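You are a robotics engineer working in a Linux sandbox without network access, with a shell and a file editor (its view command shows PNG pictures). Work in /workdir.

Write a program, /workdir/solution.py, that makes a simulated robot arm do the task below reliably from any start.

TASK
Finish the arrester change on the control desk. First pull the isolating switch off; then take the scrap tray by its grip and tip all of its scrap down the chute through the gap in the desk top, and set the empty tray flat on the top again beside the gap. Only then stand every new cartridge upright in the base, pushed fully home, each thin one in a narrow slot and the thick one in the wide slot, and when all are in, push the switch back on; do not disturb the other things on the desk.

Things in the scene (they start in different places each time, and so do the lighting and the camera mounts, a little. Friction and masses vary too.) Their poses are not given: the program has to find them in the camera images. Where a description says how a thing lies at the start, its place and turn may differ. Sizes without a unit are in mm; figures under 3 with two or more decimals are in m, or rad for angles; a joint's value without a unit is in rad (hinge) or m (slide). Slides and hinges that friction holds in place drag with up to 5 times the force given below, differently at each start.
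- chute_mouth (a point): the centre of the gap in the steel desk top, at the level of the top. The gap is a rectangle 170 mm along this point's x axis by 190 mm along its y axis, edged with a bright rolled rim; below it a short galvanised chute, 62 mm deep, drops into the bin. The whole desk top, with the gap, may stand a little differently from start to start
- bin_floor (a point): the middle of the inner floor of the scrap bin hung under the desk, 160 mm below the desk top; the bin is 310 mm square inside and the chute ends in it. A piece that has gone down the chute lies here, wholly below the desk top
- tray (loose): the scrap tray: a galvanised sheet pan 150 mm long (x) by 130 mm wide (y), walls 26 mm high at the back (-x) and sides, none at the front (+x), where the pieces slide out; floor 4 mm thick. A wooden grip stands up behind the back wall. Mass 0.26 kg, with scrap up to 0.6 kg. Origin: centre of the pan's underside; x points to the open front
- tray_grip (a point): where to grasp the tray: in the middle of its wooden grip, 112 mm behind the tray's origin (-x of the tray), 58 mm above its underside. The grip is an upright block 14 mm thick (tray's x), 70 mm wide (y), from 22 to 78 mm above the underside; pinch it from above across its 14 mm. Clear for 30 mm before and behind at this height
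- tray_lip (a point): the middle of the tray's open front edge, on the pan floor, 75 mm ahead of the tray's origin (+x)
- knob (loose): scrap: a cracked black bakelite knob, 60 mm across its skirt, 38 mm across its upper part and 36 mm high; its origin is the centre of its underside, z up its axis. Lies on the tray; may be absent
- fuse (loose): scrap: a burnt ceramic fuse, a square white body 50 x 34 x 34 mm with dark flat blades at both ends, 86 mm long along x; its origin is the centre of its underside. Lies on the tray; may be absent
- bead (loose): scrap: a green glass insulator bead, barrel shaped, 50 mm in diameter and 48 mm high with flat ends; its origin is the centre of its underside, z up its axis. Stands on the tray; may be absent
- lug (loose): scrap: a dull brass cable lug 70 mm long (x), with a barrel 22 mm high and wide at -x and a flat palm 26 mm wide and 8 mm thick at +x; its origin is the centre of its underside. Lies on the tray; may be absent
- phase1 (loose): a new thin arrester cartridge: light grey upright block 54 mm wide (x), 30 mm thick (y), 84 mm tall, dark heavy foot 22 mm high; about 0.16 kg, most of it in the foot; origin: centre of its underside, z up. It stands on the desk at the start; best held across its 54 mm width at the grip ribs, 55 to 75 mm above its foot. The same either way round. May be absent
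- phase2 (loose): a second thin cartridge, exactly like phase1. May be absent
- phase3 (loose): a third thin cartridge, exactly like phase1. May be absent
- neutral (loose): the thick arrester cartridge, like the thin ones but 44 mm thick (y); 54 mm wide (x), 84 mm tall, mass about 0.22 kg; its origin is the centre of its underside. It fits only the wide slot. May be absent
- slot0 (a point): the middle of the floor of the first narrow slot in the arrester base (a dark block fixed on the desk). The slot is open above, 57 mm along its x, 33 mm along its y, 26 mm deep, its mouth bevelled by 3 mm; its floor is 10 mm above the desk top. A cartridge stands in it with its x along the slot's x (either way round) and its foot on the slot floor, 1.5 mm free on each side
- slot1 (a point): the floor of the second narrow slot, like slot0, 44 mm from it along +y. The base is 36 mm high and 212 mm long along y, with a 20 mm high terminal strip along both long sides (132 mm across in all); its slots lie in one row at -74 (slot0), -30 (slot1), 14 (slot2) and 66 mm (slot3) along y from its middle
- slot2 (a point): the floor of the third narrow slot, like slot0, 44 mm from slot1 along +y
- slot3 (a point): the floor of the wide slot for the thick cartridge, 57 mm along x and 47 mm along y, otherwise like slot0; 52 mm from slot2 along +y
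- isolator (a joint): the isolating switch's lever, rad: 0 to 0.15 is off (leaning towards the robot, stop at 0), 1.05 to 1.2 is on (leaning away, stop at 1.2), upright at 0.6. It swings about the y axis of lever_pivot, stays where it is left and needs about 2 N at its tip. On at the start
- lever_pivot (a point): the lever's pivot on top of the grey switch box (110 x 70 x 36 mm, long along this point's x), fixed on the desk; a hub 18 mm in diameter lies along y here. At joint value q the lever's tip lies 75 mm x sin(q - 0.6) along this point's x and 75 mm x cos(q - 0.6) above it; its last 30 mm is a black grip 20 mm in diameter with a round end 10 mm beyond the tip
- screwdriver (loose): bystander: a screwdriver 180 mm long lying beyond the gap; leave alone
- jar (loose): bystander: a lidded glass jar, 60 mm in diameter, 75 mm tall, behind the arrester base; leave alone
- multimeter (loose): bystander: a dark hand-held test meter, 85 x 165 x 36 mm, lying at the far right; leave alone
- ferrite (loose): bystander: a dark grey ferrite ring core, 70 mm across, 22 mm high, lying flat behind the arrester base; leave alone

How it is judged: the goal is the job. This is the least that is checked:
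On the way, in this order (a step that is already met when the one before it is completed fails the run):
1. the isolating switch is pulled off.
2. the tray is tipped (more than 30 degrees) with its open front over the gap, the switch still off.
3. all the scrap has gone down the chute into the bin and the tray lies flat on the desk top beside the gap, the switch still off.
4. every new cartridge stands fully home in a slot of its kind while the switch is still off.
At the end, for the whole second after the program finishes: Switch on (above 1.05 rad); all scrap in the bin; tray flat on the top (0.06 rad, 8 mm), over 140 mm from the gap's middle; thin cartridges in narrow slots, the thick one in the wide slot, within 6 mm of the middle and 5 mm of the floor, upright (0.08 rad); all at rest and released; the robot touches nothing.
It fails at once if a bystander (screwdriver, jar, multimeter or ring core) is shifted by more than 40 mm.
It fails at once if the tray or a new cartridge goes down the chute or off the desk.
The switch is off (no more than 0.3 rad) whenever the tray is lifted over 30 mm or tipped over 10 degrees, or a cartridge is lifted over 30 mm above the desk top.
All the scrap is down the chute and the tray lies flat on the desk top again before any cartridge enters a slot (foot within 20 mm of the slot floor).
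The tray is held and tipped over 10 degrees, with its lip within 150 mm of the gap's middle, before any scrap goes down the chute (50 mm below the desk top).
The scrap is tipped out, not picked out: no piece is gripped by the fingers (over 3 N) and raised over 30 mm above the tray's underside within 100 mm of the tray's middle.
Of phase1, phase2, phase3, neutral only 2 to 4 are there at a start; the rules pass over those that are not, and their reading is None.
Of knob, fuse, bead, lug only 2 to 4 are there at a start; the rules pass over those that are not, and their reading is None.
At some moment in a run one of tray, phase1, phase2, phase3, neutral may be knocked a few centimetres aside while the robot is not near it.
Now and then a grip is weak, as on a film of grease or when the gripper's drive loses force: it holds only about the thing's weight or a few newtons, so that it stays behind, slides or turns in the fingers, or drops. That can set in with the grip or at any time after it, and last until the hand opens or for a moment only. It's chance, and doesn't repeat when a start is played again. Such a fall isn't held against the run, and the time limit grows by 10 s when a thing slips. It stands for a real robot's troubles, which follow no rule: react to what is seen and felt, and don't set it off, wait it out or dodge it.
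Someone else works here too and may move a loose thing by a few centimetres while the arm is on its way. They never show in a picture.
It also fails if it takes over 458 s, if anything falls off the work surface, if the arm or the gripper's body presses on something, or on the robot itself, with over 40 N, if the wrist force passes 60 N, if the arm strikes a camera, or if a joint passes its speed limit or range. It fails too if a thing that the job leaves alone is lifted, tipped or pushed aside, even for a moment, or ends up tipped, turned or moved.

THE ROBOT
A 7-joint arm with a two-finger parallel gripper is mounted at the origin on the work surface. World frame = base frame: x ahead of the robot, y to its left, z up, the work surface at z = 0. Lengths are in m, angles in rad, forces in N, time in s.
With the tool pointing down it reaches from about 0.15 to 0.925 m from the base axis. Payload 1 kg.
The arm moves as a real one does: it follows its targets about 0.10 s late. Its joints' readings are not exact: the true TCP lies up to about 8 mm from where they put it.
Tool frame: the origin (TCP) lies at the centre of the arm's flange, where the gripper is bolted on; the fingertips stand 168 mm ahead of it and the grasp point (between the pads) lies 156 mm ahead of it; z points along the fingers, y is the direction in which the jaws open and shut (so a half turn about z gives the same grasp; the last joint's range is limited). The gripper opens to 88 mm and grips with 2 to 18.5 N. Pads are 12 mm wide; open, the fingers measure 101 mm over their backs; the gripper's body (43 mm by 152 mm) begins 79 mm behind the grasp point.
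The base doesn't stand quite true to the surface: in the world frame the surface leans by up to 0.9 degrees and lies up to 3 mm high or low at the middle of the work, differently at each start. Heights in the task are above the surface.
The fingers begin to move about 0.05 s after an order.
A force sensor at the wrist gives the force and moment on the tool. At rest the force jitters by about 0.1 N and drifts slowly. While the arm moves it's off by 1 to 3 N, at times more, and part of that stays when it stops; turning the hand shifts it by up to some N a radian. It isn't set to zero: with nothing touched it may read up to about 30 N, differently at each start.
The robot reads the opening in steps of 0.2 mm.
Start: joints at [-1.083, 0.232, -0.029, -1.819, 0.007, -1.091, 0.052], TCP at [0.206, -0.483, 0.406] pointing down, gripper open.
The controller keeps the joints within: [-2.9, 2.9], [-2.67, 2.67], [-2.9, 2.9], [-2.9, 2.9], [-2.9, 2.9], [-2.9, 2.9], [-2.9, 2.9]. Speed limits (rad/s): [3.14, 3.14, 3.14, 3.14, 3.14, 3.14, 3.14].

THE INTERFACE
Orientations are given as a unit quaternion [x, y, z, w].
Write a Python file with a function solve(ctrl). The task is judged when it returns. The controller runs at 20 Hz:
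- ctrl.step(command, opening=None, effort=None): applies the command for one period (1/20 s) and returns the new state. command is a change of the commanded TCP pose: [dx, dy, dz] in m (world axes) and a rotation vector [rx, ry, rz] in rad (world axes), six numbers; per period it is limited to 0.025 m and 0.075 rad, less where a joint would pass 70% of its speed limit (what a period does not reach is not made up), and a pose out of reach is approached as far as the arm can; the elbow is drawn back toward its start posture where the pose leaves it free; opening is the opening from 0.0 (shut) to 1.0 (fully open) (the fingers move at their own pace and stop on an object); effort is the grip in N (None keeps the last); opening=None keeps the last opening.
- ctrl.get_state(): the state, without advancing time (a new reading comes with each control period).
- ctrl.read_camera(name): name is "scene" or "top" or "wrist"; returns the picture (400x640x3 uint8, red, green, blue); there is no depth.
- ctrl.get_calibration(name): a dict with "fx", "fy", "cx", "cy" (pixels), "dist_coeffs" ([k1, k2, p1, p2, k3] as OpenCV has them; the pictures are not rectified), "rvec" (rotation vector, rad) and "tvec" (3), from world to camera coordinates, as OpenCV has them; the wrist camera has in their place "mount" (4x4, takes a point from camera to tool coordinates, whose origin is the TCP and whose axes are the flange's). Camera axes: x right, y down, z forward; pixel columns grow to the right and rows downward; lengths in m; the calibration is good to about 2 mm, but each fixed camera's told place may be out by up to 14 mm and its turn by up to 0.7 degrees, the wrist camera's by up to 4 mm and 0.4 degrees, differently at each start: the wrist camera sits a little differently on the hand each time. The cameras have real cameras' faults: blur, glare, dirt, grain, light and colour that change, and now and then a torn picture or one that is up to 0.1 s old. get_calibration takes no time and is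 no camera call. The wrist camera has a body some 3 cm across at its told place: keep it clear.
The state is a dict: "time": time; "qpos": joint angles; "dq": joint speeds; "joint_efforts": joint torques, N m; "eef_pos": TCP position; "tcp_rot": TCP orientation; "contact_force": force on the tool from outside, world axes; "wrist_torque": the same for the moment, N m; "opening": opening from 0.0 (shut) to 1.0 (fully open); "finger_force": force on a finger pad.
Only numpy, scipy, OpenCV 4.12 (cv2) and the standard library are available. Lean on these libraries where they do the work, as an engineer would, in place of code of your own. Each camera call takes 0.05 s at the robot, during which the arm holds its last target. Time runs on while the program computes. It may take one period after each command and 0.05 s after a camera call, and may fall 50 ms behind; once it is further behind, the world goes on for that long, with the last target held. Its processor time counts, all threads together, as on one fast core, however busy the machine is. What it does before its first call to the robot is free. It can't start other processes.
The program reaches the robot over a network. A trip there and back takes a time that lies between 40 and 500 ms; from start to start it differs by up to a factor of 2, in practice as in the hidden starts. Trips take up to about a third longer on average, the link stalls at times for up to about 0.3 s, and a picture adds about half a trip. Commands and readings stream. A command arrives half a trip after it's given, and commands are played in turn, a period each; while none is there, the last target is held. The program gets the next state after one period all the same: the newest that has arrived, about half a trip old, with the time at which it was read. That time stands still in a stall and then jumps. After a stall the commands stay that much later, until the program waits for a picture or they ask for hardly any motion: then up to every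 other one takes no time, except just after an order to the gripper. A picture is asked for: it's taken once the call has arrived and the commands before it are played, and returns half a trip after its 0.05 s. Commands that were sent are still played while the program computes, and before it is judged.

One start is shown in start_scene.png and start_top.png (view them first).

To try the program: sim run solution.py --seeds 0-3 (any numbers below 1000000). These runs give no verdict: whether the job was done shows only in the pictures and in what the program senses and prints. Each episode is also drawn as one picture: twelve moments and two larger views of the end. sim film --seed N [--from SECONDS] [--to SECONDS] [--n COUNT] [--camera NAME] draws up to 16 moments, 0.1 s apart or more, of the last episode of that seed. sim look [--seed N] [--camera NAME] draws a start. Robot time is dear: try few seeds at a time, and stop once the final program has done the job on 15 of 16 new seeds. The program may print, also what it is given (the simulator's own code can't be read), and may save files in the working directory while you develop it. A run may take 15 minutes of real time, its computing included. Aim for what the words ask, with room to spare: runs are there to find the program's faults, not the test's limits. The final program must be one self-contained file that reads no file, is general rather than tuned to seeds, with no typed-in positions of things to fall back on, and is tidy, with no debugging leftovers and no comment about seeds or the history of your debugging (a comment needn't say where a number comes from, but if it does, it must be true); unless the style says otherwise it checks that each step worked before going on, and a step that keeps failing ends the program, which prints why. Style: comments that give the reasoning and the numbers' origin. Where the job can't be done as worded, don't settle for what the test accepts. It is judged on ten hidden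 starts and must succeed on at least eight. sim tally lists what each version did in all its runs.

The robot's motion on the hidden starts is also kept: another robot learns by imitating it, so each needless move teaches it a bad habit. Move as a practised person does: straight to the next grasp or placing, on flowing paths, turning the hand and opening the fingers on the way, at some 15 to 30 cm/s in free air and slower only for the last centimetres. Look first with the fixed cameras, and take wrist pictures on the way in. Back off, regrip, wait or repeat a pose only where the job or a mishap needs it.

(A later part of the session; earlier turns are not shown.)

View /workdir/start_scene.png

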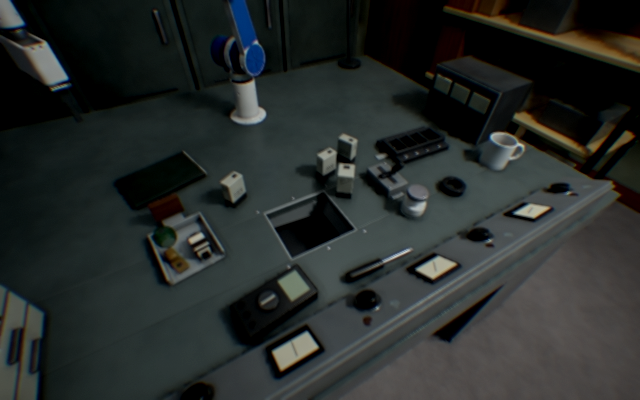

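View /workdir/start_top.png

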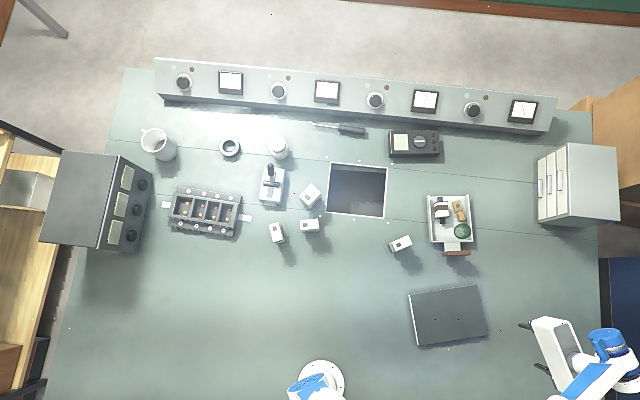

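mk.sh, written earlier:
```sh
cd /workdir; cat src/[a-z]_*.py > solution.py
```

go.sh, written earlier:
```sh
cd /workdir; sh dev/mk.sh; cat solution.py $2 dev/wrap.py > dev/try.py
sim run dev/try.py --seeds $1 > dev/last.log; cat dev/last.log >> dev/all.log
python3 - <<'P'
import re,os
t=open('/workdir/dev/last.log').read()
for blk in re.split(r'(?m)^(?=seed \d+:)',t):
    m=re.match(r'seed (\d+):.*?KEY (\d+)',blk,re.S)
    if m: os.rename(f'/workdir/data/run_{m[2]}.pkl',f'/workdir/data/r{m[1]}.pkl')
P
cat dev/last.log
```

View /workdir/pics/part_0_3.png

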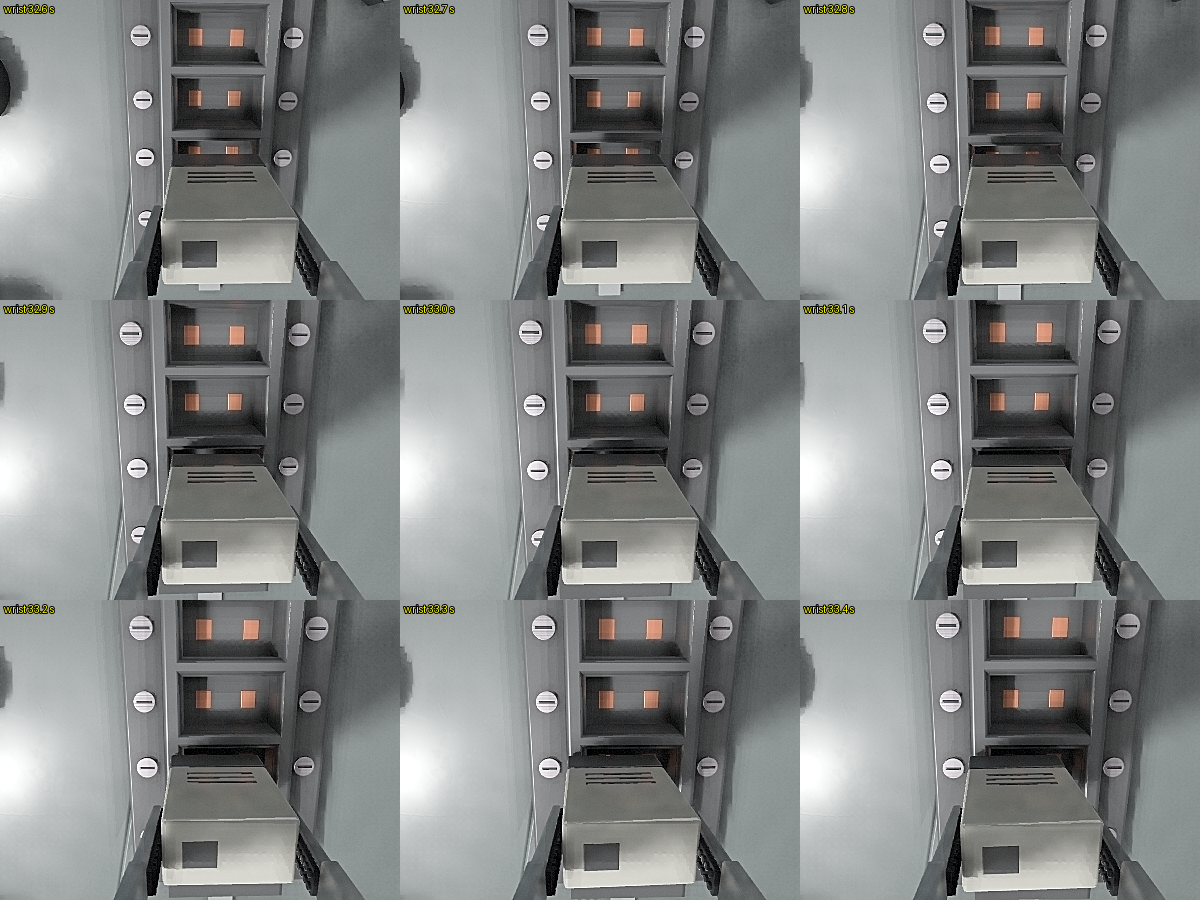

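```bash
cd /workdir; python3 - <<'E'
p='/workdir/src/c_vision.py'; t=open(p).read()
t=t.replace('''        red, green, blue = cv2.split(self.picture.astype(np.float32) + 16)
        self.channels = [np.log(0.3 * red + 0.5 * green + 0.2 * blue),
                         cv2.GaussianBlur(np.log(2 * red / (green + blue)), (0, 0), 0.7)]
        self.slopes = [slopes(cv2.GaussianBlur(c, (0, 0), 0.7)) for c in self.channels]
''','''        red, green, blue = cv2.split(self.picture.astype(np.float32) + 16)
        grey = 0.3 * red + 0.5 * green + 0.2 * blue
        self.channels = [np.log(grey), cv2.GaussianBlur(np.log(2 * red / (green + blue)), (0, 0), 0.7)]
        # Edges are placed on the plain grey values, as a logarithm would shift them to the dark side.
        light = cv2.resize(cv2.GaussianBlur(cv2.resize(grey, None, fx=0.25, fy=0.25, interpolation=cv2.INTER_AREA),
                                            (0, 0), 3), grey.shape[::-1])
        self.slopes = [slopes(cv2.GaussianBlur(c, (0, 0), 0.7)) for c in (grey / light, self.channels[RED])]
''').replace("        # Logarithms make contrast independent of the lighting.\n","").replace("        self.channels = [np.log(grey)","        # Logarithms make contrast independent of the lighting.\n        self.channels = [np.log(grey)")
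open(p,'w').write(t)
E
sh dev/mk.sh; cat > dev/ba.py <<'E'
from off import *
def sview(name):
    d=pickle.load(open('/workdir/data/survey.pkl','rb')); i=[p[0] for p in d['pics']].index(name)
    return wview({'cal':d['cal'],'pics':[(p[1],p[2],p[3],0) for p in d['pics']]},i)
class M2(Model):
    def __init__(s,edges,blocks,counts=None,spacing=2):
        s.counts=counts or [max(1,round(np.linalg.norm(e.end-e.start)/(spacing*MM))) for e in edges]; rows=[]; s.eid=[]
        for k,(e,n) in enumerate(zip(edges,s.counts)):
            L=np.linalg.norm(e.end-e.start); s.eid+=[k]*n
            rows+=[(e.start+(e.end-e.start)*(0.15+0.7*(i+.5)/n if L>0.006 else (i+.5)/n),(e.end-e.start)/L,e.inward*(e.contrast or 1),e.contrast!=EITHER,e.channel,e.face) for i in range(n)]
        s.points,s.along,s.uphill,s.signed,s.channel,s.face=map(np.array,zip(*rows)); s.blocks=blocks; s.eid=np.array(s.eid)
def corr(v,m,T,reach):
    index,pixels,normals=v.edges(m,T); offsets=np.arange(-reach,reach+.01,.1)
    st,su=v.profiles(m,index,pixels,normals,offsets)
    crest=st>=ndimage.maximum_filter1d(st,11,axis=1); crest[:,[0,-1]]=False
    pick=(crest*su*np.sqrt(st)*np.exp(-.5*(offsets/reach)**2)).argmax(1); w=(su*crest)[np.arange(len(index)),pick]
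    near=np.abs(offsets-offsets[pick,None])<=1.3; pk=st[np.arange(len(index)),pick][:,None]; ww=np.maximum(st-.6*pk,0)*near
    off=(ww*offsets).sum(1)/(ww.sum(1)+1e-9)
    return index,pixels+normals*off[:,None],normals,w
def ba(build,p0,obs,slack,sig=1.0):
    names=list(p0); x=np.array([p0[n] for n in names],float); x0=x.copy(); base={k:M2(*build(p0,k)) for k in set(o[1] for o in obs)}
    mk=lambda x,k:M2(*build(dict(zip(names,x)),k),base[k].counts)
    D=np.zeros((len(obs),6)); slack=np.array(slack)
    for reach in (6,4,3,2,2):
        ms={k:mk(x,k) for k in base}; dm={k:np.array([(mk(x+.1*e,k).points-ms[k].points)/.1 for e in np.eye(len(x))]) for k in base}
        C=[corr(v,ms[k],T@rigid(d[:3],d[3:]),reach) for (v,k,T),d in zip(obs,D)]
        def res(z):
            out=[(x+z[:len(x)]-x0)/sig*.3]
            for (v,k,T),d,(i,u,n,w) in zip(obs,z[len(x):].reshape(-1,6),C):
                Pn=ms[k].points[i]+np.tensordot(z[:len(x)],dm[k][:,i],1)
                out+=[w*np.sum((v.project(apply(T@rigid(*np.split(d*slack,2)),Pn))-u)*n,1),d*2]
            return np.concatenate(out)
        r=least_squares(res,np.r_[np.zeros(len(x)),(D/slack).ravel()],loss='soft_l1',f_scale=.5,max_nfev=15); x=x+r.x[:len(x)]; D=r.x[len(x):].reshape(-1,6)*slack
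    print({n:round(float(a),2) for n,a in zip(names,x)},'med',np.median(np.abs(r.fun)))
    out=[T@rigid(d[:3],d[3:]) for (v,k,T),d in zip(obs,D)]
    return out,{k:mk(x,k) for k in base}
def bbase(p,k):
    e=rectangle(0,0,36,80,p['len'],EITHER,skip=(0,2))+rectangle(0,0,p['stripz'],p['strip'],212,DARKER,skip=(1,3))
    for slot,y in enumerate(SLOT_Y):
        e+=rectangle(0,y,36,p['mx'],p['my']+(14 if slot==3 else 0),DARKER)
        for s in(-1,1):
            e+=disc(s*p['sx'],y,p['sz'],p['sr'],LIGHTER,sides=12)+rectangle(s*p['cx'],y,p['cz'],p['cw'],p['cl'],LIGHTER,GREY)
    for s in(-1,1): e+=rectangle(0,s*135,6,p['tab'],30,LIGHTER,skip=(1,3))
    return e,BASE.blocks
def bcart(p,t):
    hx,hy=27-p['inx'],t/2-p['iny']
    e=rectangle(0,0,p['top'],2*(27-p['tx']),t-2*p['ty'],LIGHTER)+rectangle(p['wx'],0,p['wz'],p['ww'],p['wr']*t/30,DARKER)
    for s in(-1,1):
        e+=outline([(-hx,s*hy,p['fz']),(hx,s*hy,p['fz']),(hx,s*hy,80),(-hx,s*hy,80)],EITHER,face=s*Y,skip=(0,2))
        e+=outline([(s*hx,-hy,p['fz']),(s*hx,hy,p['fz']),(s*hx,hy,80),(s*hx,-hy,80)],EITHER,face=s*X,skip=(0,2))
        e+=outline([(-25,s*t/2,0.3),(25,s*t/2,0.3),(25,s*t/2,p['fz']),(-25,s*t/2,p['fz'])],DARKER,face=s*Y,skip=(1,3))
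        e+=outline([(s*27,-t/2+2,0.3),(s*27,t/2-2,0.3),(s*27,t/2-2,p['fz']),(s*27,-t/2+2,p['fz'])],DARKER,face=s*X,skip=(1,3))
        z0,z1,L=p['v0'],p['v1'],p['vl']/2
        e+=outline([(-L,s*t/2,z0),(L,s*t/2,z0),(L,s*t/2,z1),(-L,s*t/2,z1)],DARKER,face=s*Y,skip=(1,3))
    return e,CARTRIDGE[t].blocks
if __name__=='__main__':
    r=run(3); obs=[]
    for n in('base','base_lo','base_tilt','switch'): obs.append((sview(n)[0],0,P(478.3,359.4,5.5,10.2)))
    for i in(8,11,12,17):
        v,a=wview(r,i); v.blocked+=[(a.hand,block(0,0,-68,22,58,38)[:,[1,0,2]]),(P(478,358,5,10.2),block(0,50 if i<17 else 30,0,100,90,110 if i<17 else 150))] if i>8 else [(a.hand,block(0,0,-68,22,38,58))]
        obs.append((v,0,P(477.6,358.3,5.2,10.2)))
    obs=[(v,k,refine(v,BASE,T,STANDING,(8,5,3)).pose) for v,k,T in obs]
    out,m=ba(bbase,dict(len=212,stripz=20,strip=131,mx=63,my=39,sx=52.6,sz=23,sr=7,cx=15,cz=10.3,cw=10,cl=12,tab=20),obs,(.02,.02,.02,.005,.005,.005))
    for T in out: print(show(T))
    obs=[];hands=[]
    for n,t,p in(('cart',30,(463.6,-184,1,5.7)),('cart',44,(445,86,3,140)),('cart_lo',44,(445,86,3,140)),('cart',30,(471,-38,2,186)),('cart_tilt',30,(403,218,3,155))):
        if n!='cart_tilt': v,a=sview(n); obs.append((v,t,P(*p))); hands.append(np.eye(4))
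    for i,p in((7,(462,-181,1,5.6)),(10,(403,218,3,155.5)),(16,(470.5,-37.5,2,186.3))): obs.append((wview(r,i)[0],30,P(*p))); hands.append(np.eye(4))
    for i,p in((8,(0,.9,-63,90)),(11,(-1,.6,-65,-90)),(12,(-1,.6,-65,-90)),(17,(0,1,-65,-90)),(18,(0,1,-65,-90))):
        v,a=wview(r,i); obs.append((v,30,a.hand@P(*p))); hands.append(a.hand)
    obs=[(v,k,refine(v,CARTRIDGE[k],T,(.001,.001,.05,.005,.005,.002),(12,8,5,3)).pose) for v,k,T in obs]
    out,m=ba(bcart,dict(inx=.5,iny=.5,top=83.5,tx=.5,ty=.5,wx=12,wz=84,ww=14,wr=12,fz=22,v0=31.5,v1=45.5,vl=35),obs,(.005,.005,.05,.005,.005,.005))
    ims=[]
    for T,H,(v,k,_) in zip(out,hands,obs):
        print(show(inv(H)@T)); im=big(v,3); draw(im,v,m[k],T,3); c=(v.project(apply(T,[[0,0,.05]]))[0]*3).astype(int); c=np.clip(c,(330,300),(1590,900)); ims.append(im[c[1]-300:c[1]+300,c[0]-330:c[0]+330])
    save('a',tile([ims[i] for i in(0,1,2,4,5,7,8,9,10)],3))
E
python3 dev/ba.py
```

View /workdir/pics/a.png

```text
{'len': 211.18, 'stripz': 28.17, 'strip': 126.96, 'mx': 62.21, 'my': 38.04, 'sx': 52.95, 'sz': 24.2, 'sr': 6.82, 'cx': 14.96, 'cz': 12.91, 'cw': 9.68, 'cl': 11.56, 'tab': 19.99} med 0.25235449068523136
[478.9 359.5   3. ] [10.  -0.8  0.3]
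[478.6 359.7   2.8] [10.1 -1.  -0. ]
[478.4 358.1   1.3] [10.2 -1.3  0.9]
[480.6 357.4   4.2] [10.5 -0.  -0.7]
[477.8 358.3   2.6] [10.3 -0.6  0.7]
[476.6 358.8   4. ] [10.6  0.1  1.3]
[478.7 358.7   5.3] [ 9.9 -1.6  0.9]
[476.1 358.8   3. ] [10.7  0.3  0.7]
{'inx': 1.09, 'iny': -0.07, 'top': 85.13, 'tx': 0.53, 'ty': 0.52, 'wx': 12.01, 'wz': 86.66, 'ww': 13.78, 'wr': 11.83, 'fz': 24.82, 'v0': 33.17, 'v1': 49.31, 'vl': 34.93} med 0.23347798319010712
[ 464.4 -182.5   -0.6] [ 6.2 -0.8 -0.9]
[443.1  85.   -0.6] [140.6  -0.2   1.5]
[445.   86.2  -0.3] [140.1   0.   -0.7]
[472.2 -39.6   3.8] [-173.4   -0.     0. ]
[ 462.5 -180.6   -2.2] [ 5.7 -0.3  0. ]
[401.7 217.8   3.4] [157.3   0.3  -1.7]
[470.  -38.4  -0.6] [-172.9    0.4   -0.3]
[  1.    1.4 -60.7] [90.1 -1.7  1.6]
[ -2.5  -0.2 -67.2] [-90.4   0.4  -2.3]
[ -2.2   1.5 -66.1] [-90.6   1.5  -2.5]
[ -0.5   0.2 -65.5] [-90.    0.8  -1.5]
[ -1.1   1.5 -64.2] [-90.    1.6  -2.5]
```

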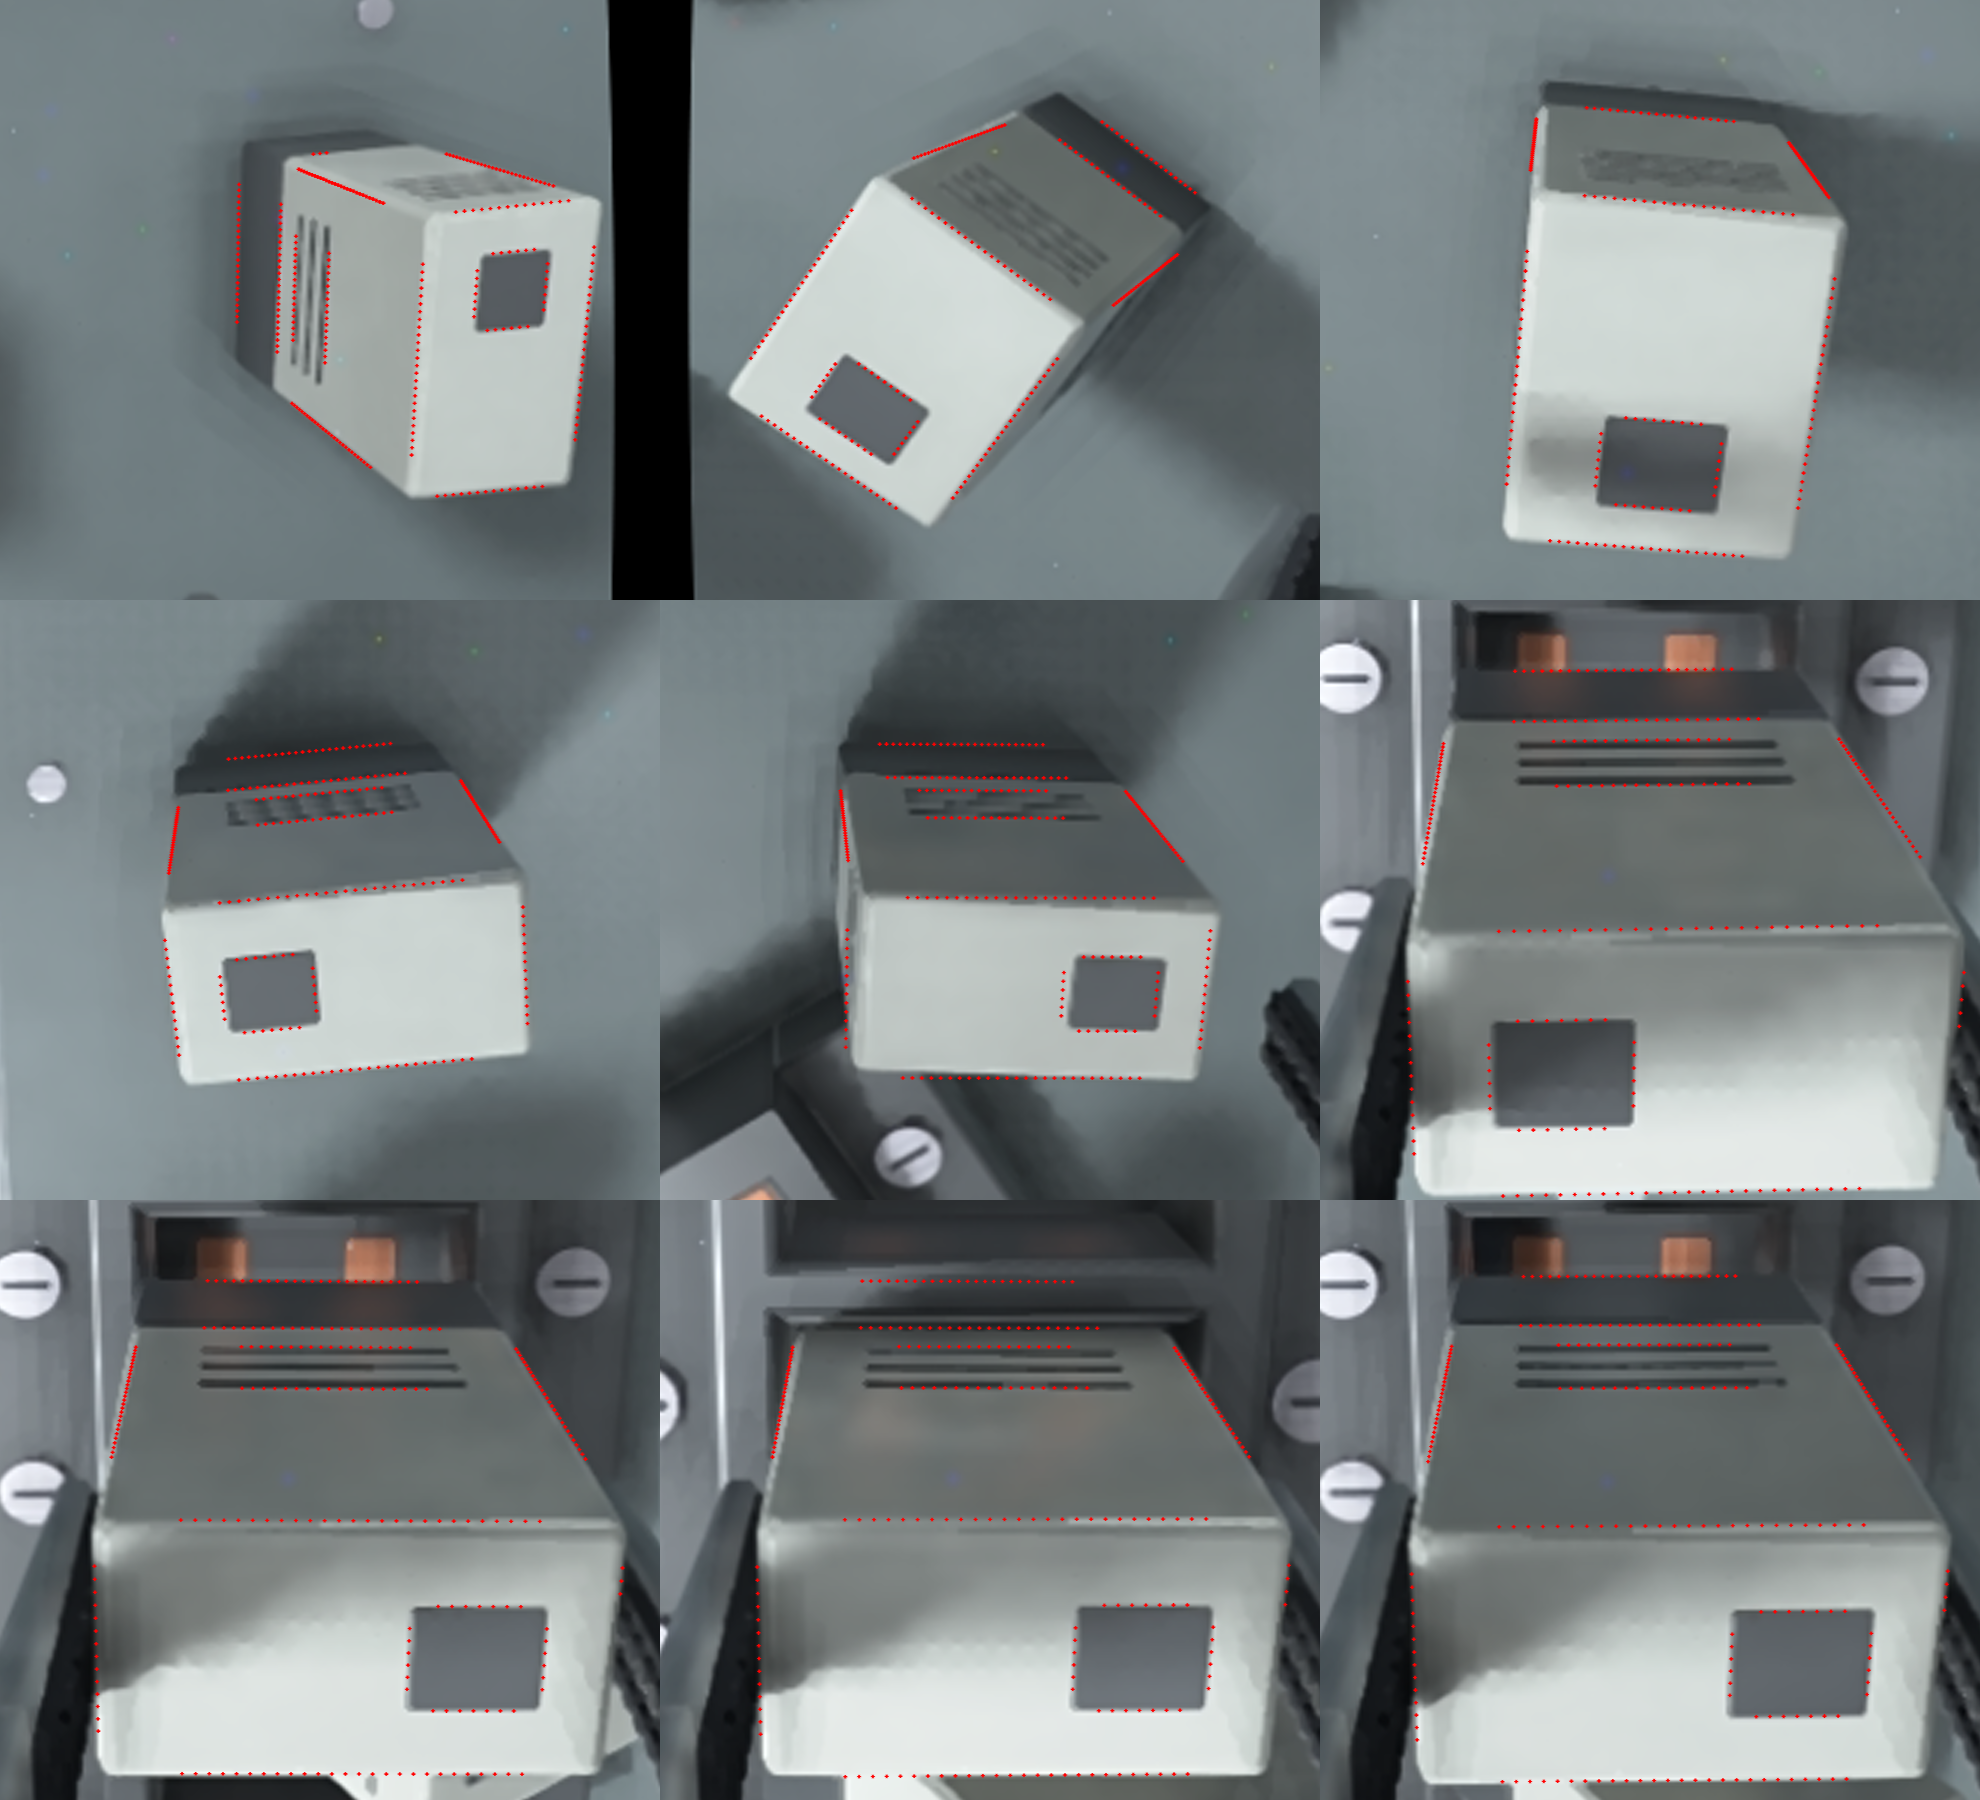

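```bash
cd /workdir; cat > dev/calflight.py <<'E'

def solve(ctrl):
    arm=Arm(ctrl)
    def view(target,yaw,pitch,roll,dist,side=0.025):
        T=stance_pose(np.r_[target,np.radians([yaw,pitch,roll])])@pose(-side,0,dist)
        arm.follow([(stance_of(T,np.radians(yaw)),0.25)]); arm.look(5); log('view',yaw,pitch,roll,dist)
    arm.follow([(upright([0.47,-0.04,0.2],0),0.27)])
    c=np.array([0.471,-0.039,0.05])
    for a in ((96,0,0,.075),(6,0,0,.075),(-84,0,0,.075),(-84,0,0,.15),(-84,32,0,.1),(-84,20,-25,.1),(6,30,0,.1)): view(c,*a)
    b=np.array([0.478,0.358,0.03])
    arm.follow([(upright([0.47,0.1,0.2],0),0.27)])
    view(np.array([0.58,0.162,0.05]),16,0,30,.11,0.0); view(np.array([0.58,0.162,0.05]),16,0,-30,.11,0.0)
    for a in ((100,0,0,.10,0),(10,0,0,.10,0),(-80,0,0,.10,0),(-80,0,0,.17,0),(-80,0,-25,.12,0),(10,15,0,.12,0)): view(b,*a)
E
sh dev/go.sh 3 dev/calflight.py; mv data/r3.pkl data/rcal.pkl; python3 dev/show.py cal
```

View /workdir/pics/a.png

```text
seed 3: ran (40.43 s)
  peaks (forces smoothed over 0.04 s; joint_speed as a share of its limit): {'wrist_N': 0.85, 'joint_speed': 0.48}; upsets: ['phase1 was moved 25 mm at 6.9 s', 'neutral knocked at 36.8 s']
  printed:
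      5.0 #0 view 96 0 0 0.075
      7.6 #1 view 6 0 0 0.075
     10.4 #2 view -84 0 0 0.075
     12.1 #3 view -84 0 0 0.15
     13.9 #4 view -84 32 0 0.1
     15.8 #5 view -84 20 -25 0.1
     18.6 #6 view 6 30 0 0.1
     21.5 #7 view 16 0 30 0.11
     23.8 #8 view 16 0 -30 0.11
     26.5 #9 view 100 0 0 0.1
     29.2 #10 view 10 0 0 0.1
     32.0 #11 view -80 0 0 0.1
     33.6 #12 view -80 0 0 0.17
     35.4 #13 view -80 0 -25 0.12
     38.3 #14 view 10 15 0 0.12
    KEY 1799220142365814
seed 3 drawn, picture: /workdir/pics/film_29_3.png
1 run
```

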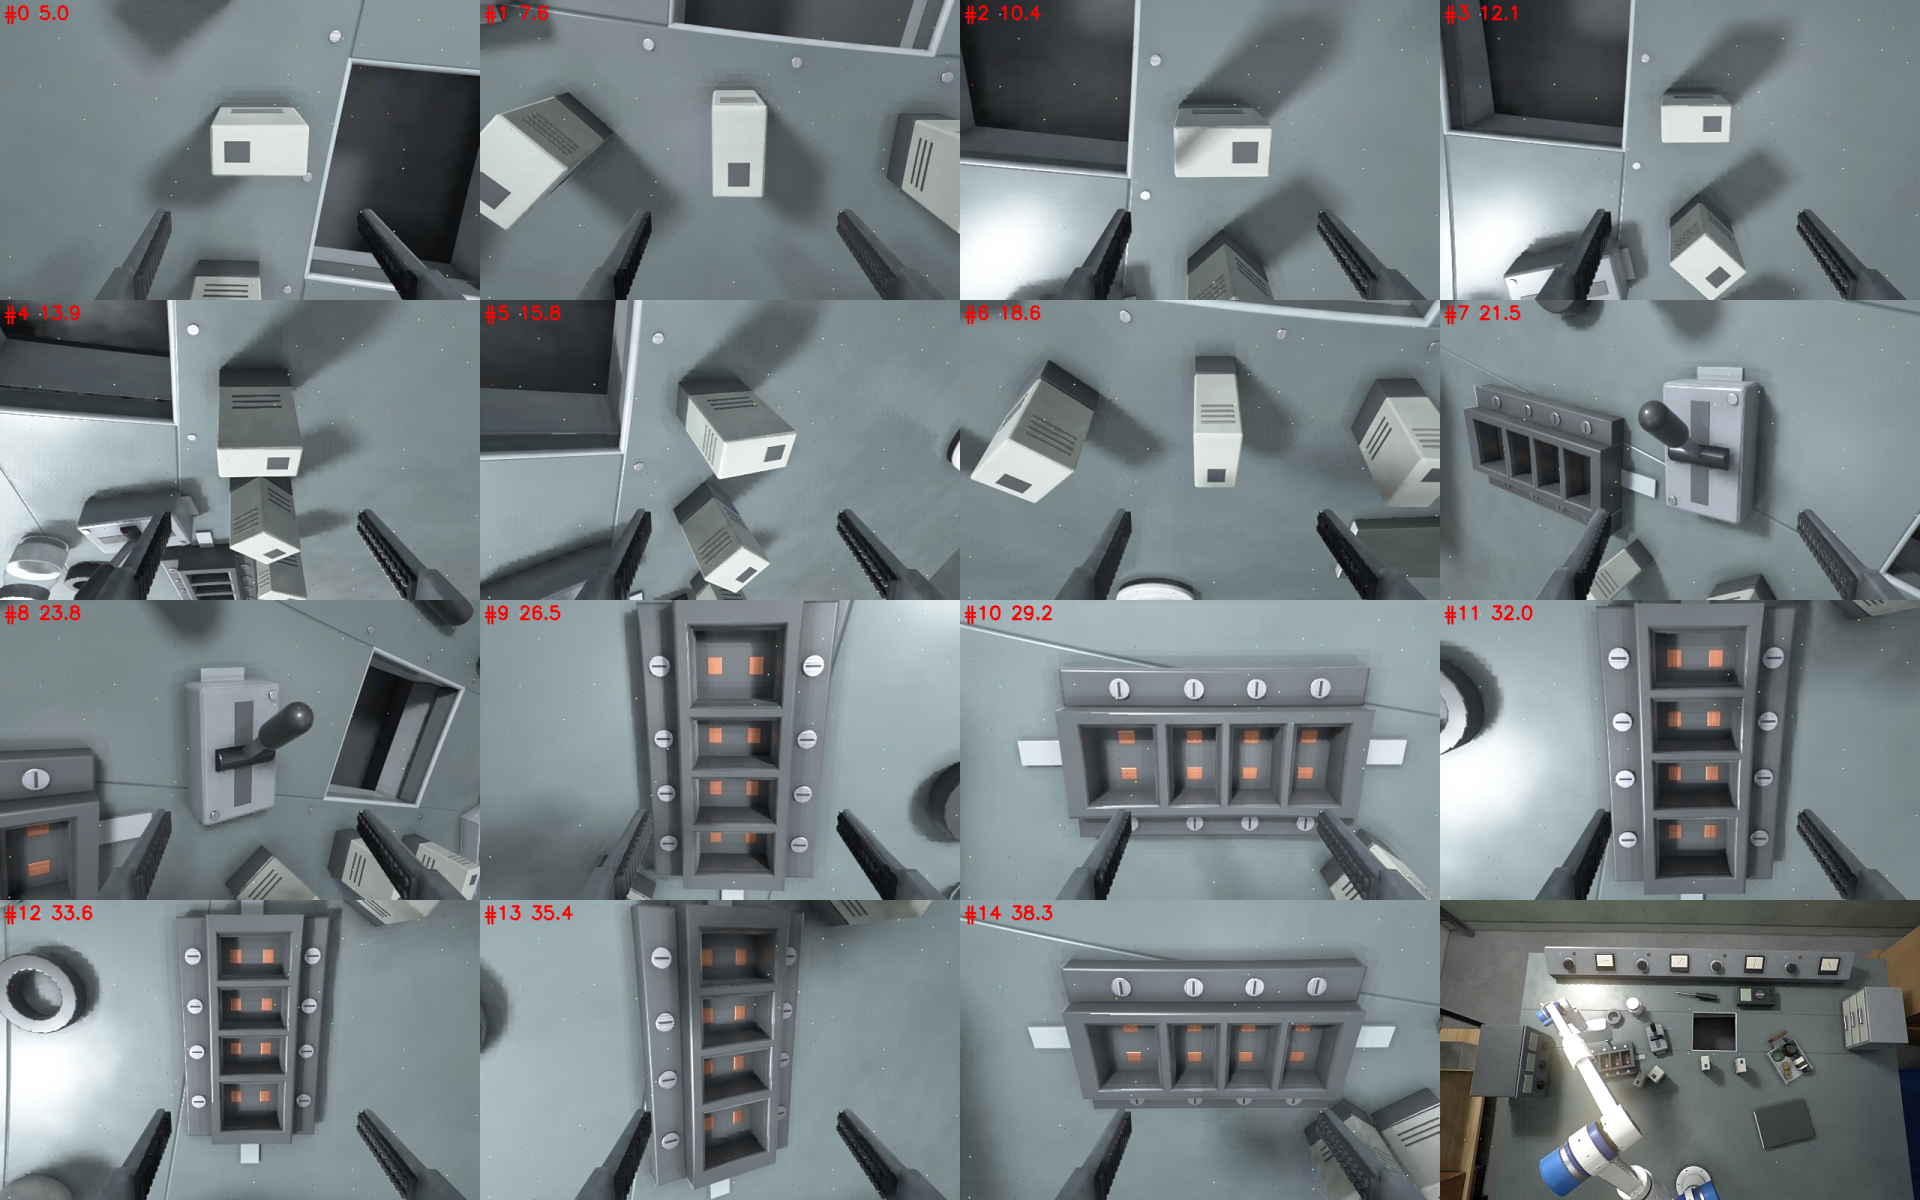

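```bash
cd /workdir; cat > dev/ba2.py <<'E'
from ba import *
r=run('cal')
def bcart(p,t):
    hx,hy=27-p['inx'],t/2-p['inx']
    e=rectangle(0,0,84-p['tx'],2*(27-p['tx']),t-2*p['tx'],LIGHTER)+rectangle(p['wx'],0,p['wz'],p['ww'],p['wr']*t/30,DARKER)
    for s in(-1,1):
        e+=outline([(-hx,s*hy,p['fz']),(hx,s*hy,p['fz']),(hx,s*hy,80),(-hx,s*hy,80)],EITHER,face=s*Y,skip=(0,2))
        e+=outline([(s*hx,-hy,p['fz']),(s*hx,hy,p['fz']),(s*hx,hy,80),(s*hx,-hy,80)],EITHER,face=s*X,skip=(0,2))
        e+=outline([(-25,s*t/2,p['f0']),(25,s*t/2,p['f0']),(25,s*t/2,p['fz']),(-25,s*t/2,p['fz'])],DARKER,face=s*Y,skip=(1,3))
        e+=outline([(s*27,-t/2+2,p['f0']),(s*27,t/2-2,p['f0']),(s*27,t/2-2,p['fz']),(s*27,-t/2+2,p['fz'])],DARKER,face=s*X,skip=(1,3))
        z0,z1,L=p['v0'],p['v1'],p['vl']/2
        e+=outline([(-L,s*t/2,z0),(L,s*t/2,z0),(L,s*t/2,z1),(-L,s*t/2,z1)],DARKER,face=s*Y,skip=(1,3))
    return e,CARTRIDGE[t].blocks
def bsw(p,k):
    return (rectangle(0,0,p['bz'],p['bx'],p['by'],EITHER)+rectangle(0,0,p['hz'],p['hx'],p['hy'],DARKER,skip=(1,3))
     +rectangle(0,0,36,p['sl'],p['sw'],DARKER,skip=(1,3))+rectangle(-27,0,36,30,p['sw'],DARKER,skip=(0,2))+disc(p['x'],-p['y'],p['z'],p['r'],LIGHTER)+disc(-p['x'],p['y'],p['z'],p['r'],LIGHTER)),SWITCH.blocks
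G=[(bcart,30,dict(inx=.5,tx=.5,wx=12,wz=84,ww=14,wr=12,fz=22,f0=0.3,v0=31.3,v1=45,vl=35),P(471,-39,2,186.5),range(7)),
   (bbase,0,dict(len=212,stripz=20,strip=131,mx=63,my=39,sx=52.8,sz=23,sr=7,cx=15,cz=10.5,cw=10,cl=12,tab=20),P(478.3,359,4,10.2),range(9,15)),
   (bsw,0,dict(bz=35.3,bx=108.6,by=68.6,hz=39,hx=18,hy=50,sl=88,sw=16,x=46,y=26.5,z=37.5,r=4),P(580.5,162.3,4,16),(7,8))]
V={i:wview(r,i) for i in range(15)}; K0=V[0][0].K.copy(); mount=V[0][1].wrist_camera
X0=[np.array(list(g[2].values()),float) for g in G]; Xs=[x.copy() for x in X0]; B=[M2(*g[0](g[2],g[1])) for g in G]
mk=lambda j,x:M2(*G[j][0](dict(zip(G[j][2],x)),G[j][1]),B[j].counts)
z=np.zeros(7+6*3+6*15); sl=np.r_[[.005]*3,[.003]*3,.005,np.tile([.015,.015,.02,.005,.005,.005],3),np.tile([.001]*3+[.0004]*3,15)]
def setup(z):
    w=z*sl; Ts=[g[3]@rigid(*np.split(w[7+6*j:13+6*j],2)) for j,g in enumerate(G)]
    for i,(v,a) in V.items():
        v.camera=a.hand@rigid(*np.split(w[25+6*i:31+6*i],2))@mount@rigid(w[:3],w[3:6]); v.K=K0.copy(); v.K[[0,1],[0,1]]*=1+w[6]
    return Ts
ns=np.cumsum([len(x) for x in X0])
for it,reach in enumerate((10,7,5,3,3,2,2)):
    Ts=setup(z); ms=[mk(j,x) for j,x in enumerate(Xs)]; dm=[np.array([(mk(j,x+.1*e).points-ms[j].points)/.1 for e in np.eye(len(x))]) for j,x in enumerate(Xs)]
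    C={i:corr(V[i][0],ms[j],Ts[j],reach) for j,g in enumerate(G) for i in g[4]}
    def res(y):
        zz=y[:len(z)]; dx=np.split(y[len(z):],ns[:-1]); Ts=setup(zz); out=[zz*.7]
        for j,g in enumerate(G):
            out.append((Xs[j]+dx[j]-X0[j])*(30 if it<2 else .3)); Pn=apply(Ts[j],ms[j].points+np.tensordot(dx[j],dm[j],1))
            for i in g[4]: k,u,n,w=C[i]; out.append(w*np.sum((V[i][0].project(Pn[k])-u)*n,1))
        return np.concatenate(out)
    s=least_squares(res,np.r_[z,np.zeros(ns[-1])],loss='soft_l1',f_scale=.5,max_nfev=8); z=s.x[:len(z)]; Xs=[x+d for x,d in zip(Xs,np.split(s.x[len(z):],ns[:-1]))]
Ts=setup(z); w=z*sl; print('cam',np.degrees(w[:3]).round(2),(w[3:6]*1e3).round(2),'f',w[6],'med',np.median(abs(s.fun))); print('hand-frame shift',(mount[:3,:3]@w[3:6]*1e3).round(2))
for j,g in enumerate(G): print({n:round(float(a),2) for n,a in zip(g[2],Xs[j])},show(Ts[j]))
print((w[25:].reshape(-1,6)*1e3).round(1))
ims=[]
for j,i in((0,0),(0,4),(0,5),(1,10),(1,13),(2,8)):
    v=V[i][0]; im=big(v,3); draw(im,v,mk(j,Xs[j]),Ts[j],3); c=(v.project(apply(Ts[j],[[0,0,.04]]))[0]*3).astype(int); c=np.clip(c,(330,350),(1590,850)); ims.append(im[c[1]-350:c[1]+350,c[0]-330:c[0]+330])
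save('a',tile(ims,3))
pickle.dump((mount@rigid(w[:3],w[3:6]),w[6],Ts,{i:(V[i][0].camera,V[i][0].K) for i in V}),open('/workdir/data/he.pkl','wb'))
E
time python3 dev/ba2.py
```

View /workdir/pics/a.png

```text
cam [0.21 0.05 0.33] [-0.94  0.57  3.63] f -0.002681366956691498 med 0.23512908601573224
hand-frame shift [-1.61  0.93 -3.3 ]
{'inx': 0.72, 'tx': 0.69, 'wx': 12.77, 'wz': 83.7, 'ww': 14.04, 'wr': 12.22, 'fz': 23.39, 'f0': 0.16, 'v0': 32.09, 'v1': 46.82, 'vl': 35.0} [470.8 -39.2  -0.1] [-173.8    0.     0.5]
{'len': 215.15, 'stripz': 23.92, 'strip': 130.06, 'mx': 62.14, 'my': 38.22, 'sx': 53.12, 'sz': 24.12, 'sr': 6.79, 'cx': 14.95, 'cz': 12.8, 'cw': 9.68, 'cl': 11.54, 'tab': 20.33} [477.9 359.2  -0.2] [ 9.8 -1.4  0.3]
{'bz': 33.3, 'bx': 107.21, 'by': 69.2, 'hz': 35.98, 'hx': 18.22, 'hy': 50.0, 'sl': 86.09, 'sw': 16.51, 'x': 46.8, 'y': 26.55, 'z': 38.29, 'r': 3.68} [578.4 164.3   3. ] [16.1 -1.1  0.6]
[[ -0.   -0.3   0.3   0.3  -0.    0.5]
 [ -0.    0.   -0.   -1.3  -0.4  -3.5]
 [  1.7   0.1   0.3   0.4   0.4   1.4]
 [  0.2   0.    0.3  -0.    0.3   0.1]
 [ -0.1   0.1  -0.1  -0.5   0.1  -0.4]
 [ -0.7   0.5  -7.5   0.   -0.   -0.3]
 [ -0.6  -0.1  -0.6  -0.1  -0.2  -0.2]
 [  0.3  -0.1  -0.2   0.1   0.2   0.4]
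 [ -0.1  -0.1   0.1  -0.1   0.1  -0.4]
 [ -4.8   0.3  -0.1   0.    0.9  -0.1]
 [  0.5  -0.2  -1.    0.4  -0.1   0.3]
 [ -0.1  -1.1   0.5  -0.2  -0.7  -0.9]
 [  0.8  -1.6  -0.1  -0.4  -0.3   0.3]
 [-10.3   0.3   1.2   0.    1.   -0.2]
 [  4.5  10.    0.2   1.3  -1.    1.1]]

real	0m44.323s
user	1m16.636s
sys	0m1.073s
```

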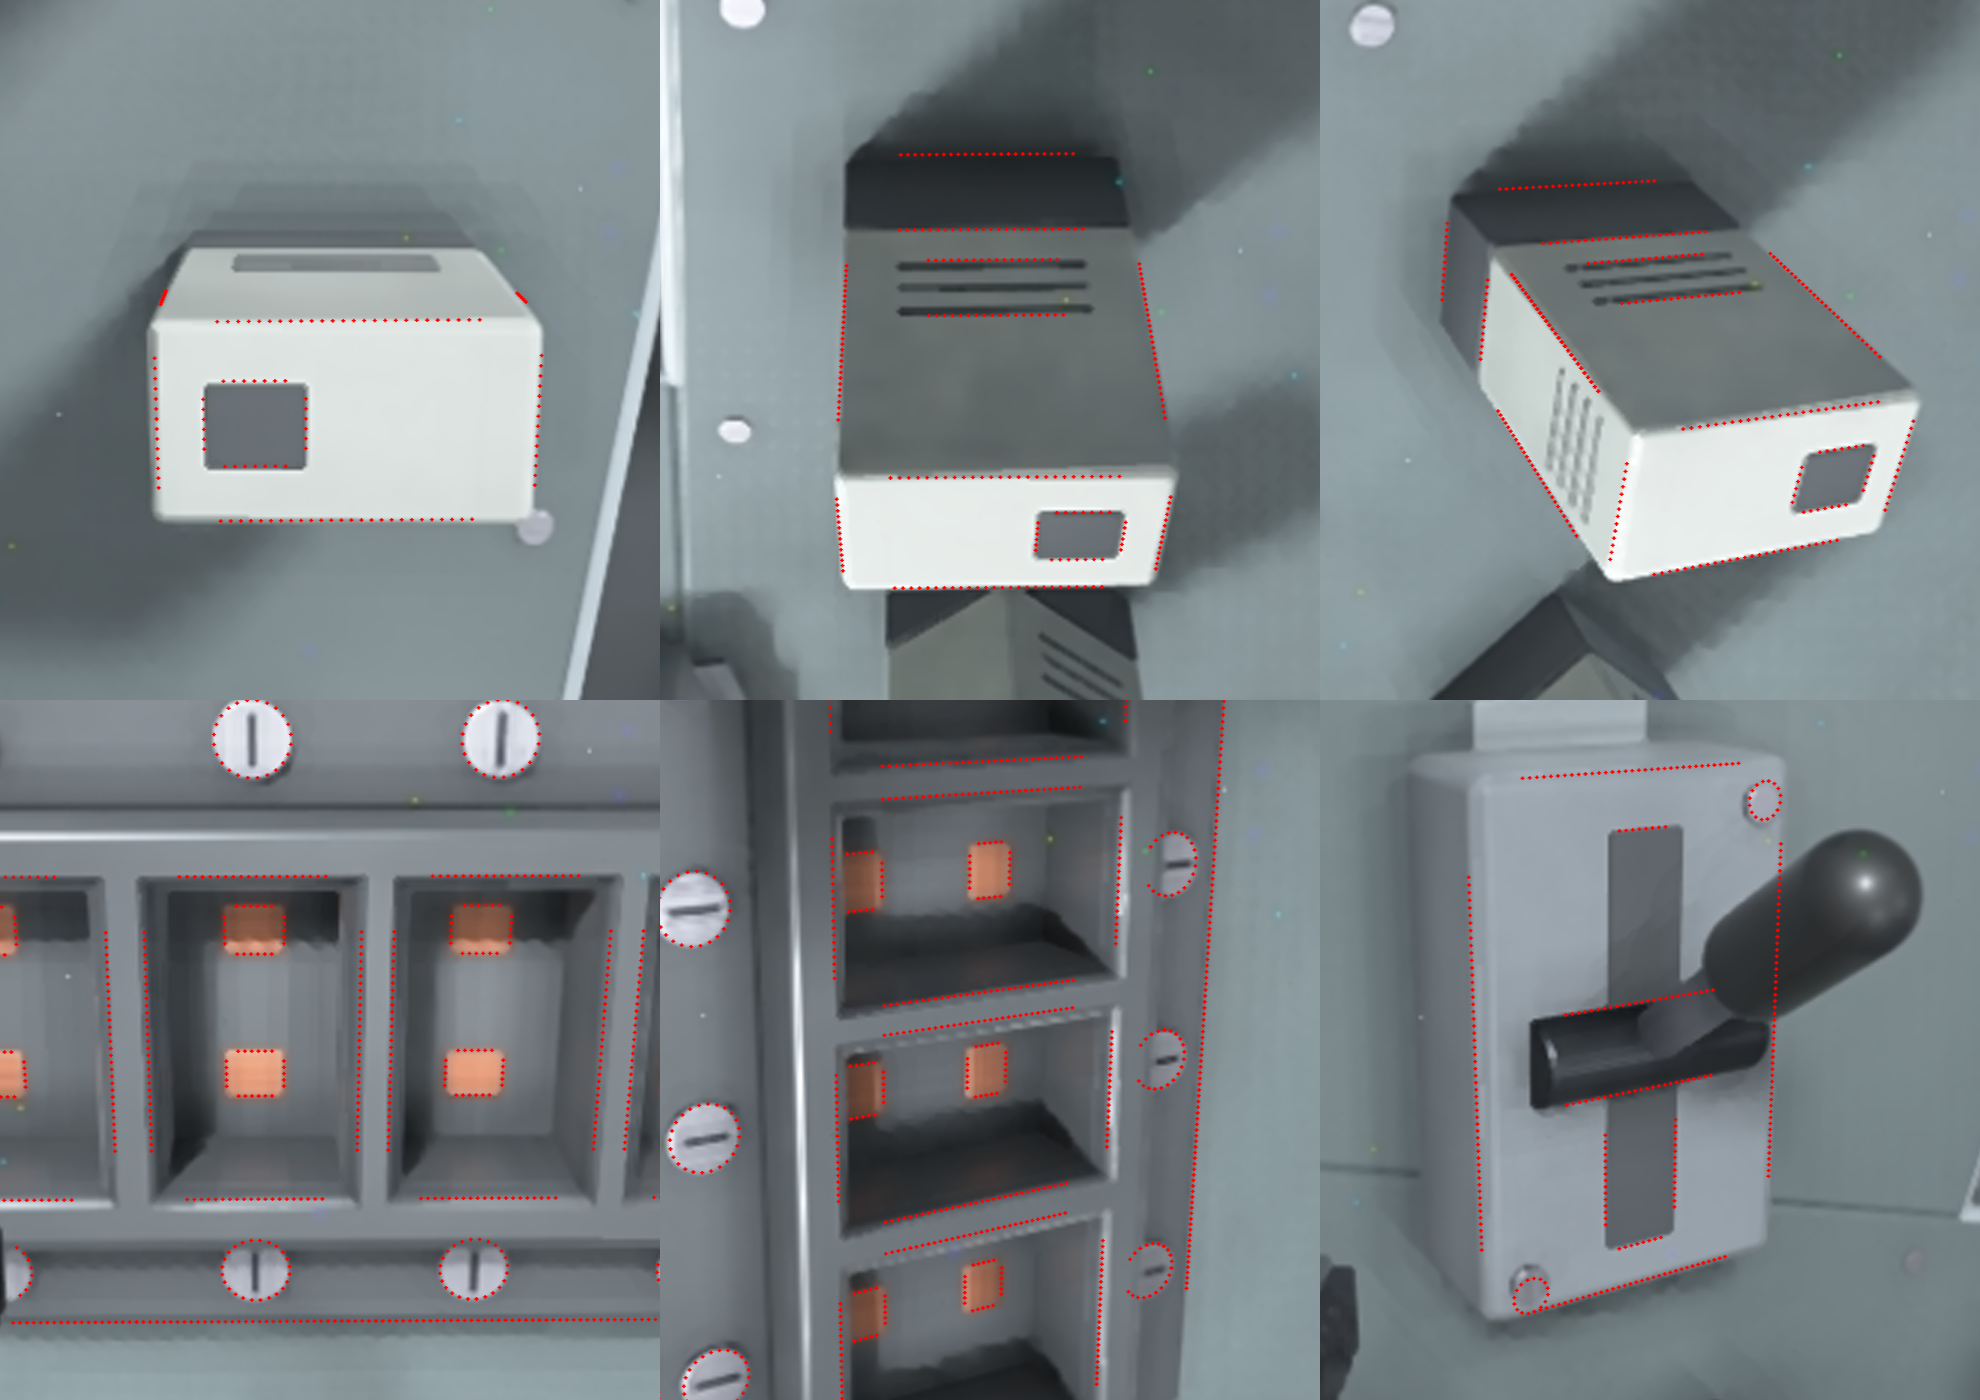

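```bash
cd /workdir; cat > dev/m2.py <<'E'
from ba import *
cam,f,Ts,C=pickle.load(open('/workdir/data/he.pkl','rb')); r=run('cal'); c=r['cal']['wrist']; K1=C[0][1]
def ray(T,uv): n=cv2.undistortPoints(np.array(uv,float)[:,None],K1,c['dist_coeffs'])[:,0]; return T[:3,3],np.c_[n,np.ones(len(n))]@T[:3,:3].T
def bp(uv,ax,val):
    o,D=ray(cam,(np.array(uv)-[0,840])/3-.5+[130,260]); return ((o+D*((val*1e-3-o[ax])/D[:,ax])[:,None])*1e3).round(1)
print(bp([(293,906),(297,990),(205,1260)],1,44)); print(bp([(1048,906),(1037,975),(1222,1260)],1,-44))
print(bp([(293,906),(268,896),(243,897),(101,1130),(1048,906),(1066,898),(1089,899),(1290,1135)],0,6))
print(bp([(297,990),(205,1260),(1037,975),(1222,1260)],0,-6))
# ball
O=[];
for i,g in((7,(283,155)),(8,(395,155))):
    v,a=wview(r,i); v.camera,v.K=C[i]; o=v.camera[:3,3]; d=v.camera[:3,:3]@inv(K1)@np.r_[g,1.]; cen=o+d*((0.104-o[2])/d[2])
    m=refine(v,BALL,rigid(Rotation.align_vectors([-d],[Z])[0].as_rotvec(),cen),(1e-5,1e-5,1e-5,.004,.004,.01),(10,6,3,2)); print(m.score,apply(inv(Ts[2]),m.pose[:3,3])*1e3); O.append((o,m.pose[:3,3]-o))
s=np.linalg.lstsq(np.c_[O[0][1],-O[1][1]],O[1][0]-O[0][0],rcond=None)[0]; print([apply(inv(Ts[2]),o+d*k)*1e3 for (o,d),k in zip(O,s)])
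# gap rim from picture 2
v,a=wview(r,1); v.camera,v.K=C[1]
E
python3 dev/m2.py
```

```text
[[  5.4  44.  -10.1]
 [ -5.2  44.   -9.5]
 [ -7.6  44.   31.9]]
[[  5.6 -44.   -9.3]
 [ -4.1 -44.  -10.6]
 [ -5.1 -44.   34.4]]
[[  6.   43.7  -8.9]
 [  6.   47.2 -11.6]
 [  6.   50.1 -11.4]
 [  6.   51.8  32.2]
 [  6.  -43.7  -8.5]
 [  6.  -46.4 -10.5]
 [  6.  -49.  -10.3]
 [  6.  -49.1  32.7]]
[[ -6.   44.3 -10.8]
 [ -6.   43.4  33.7]
 [ -6.  -45.3 -14. ]
 [ -6.  -44.6  33.3]]
0.710033771382068 [42.13921972  1.15683519 96.44867256]
0.6977262481117172 [41.02997435 -1.27104357 96.02352863]
[array([42.44488005,  0.32918405, 97.68051369]), array([41.55611607,  0.34683006, 97.9129013 ])]
```

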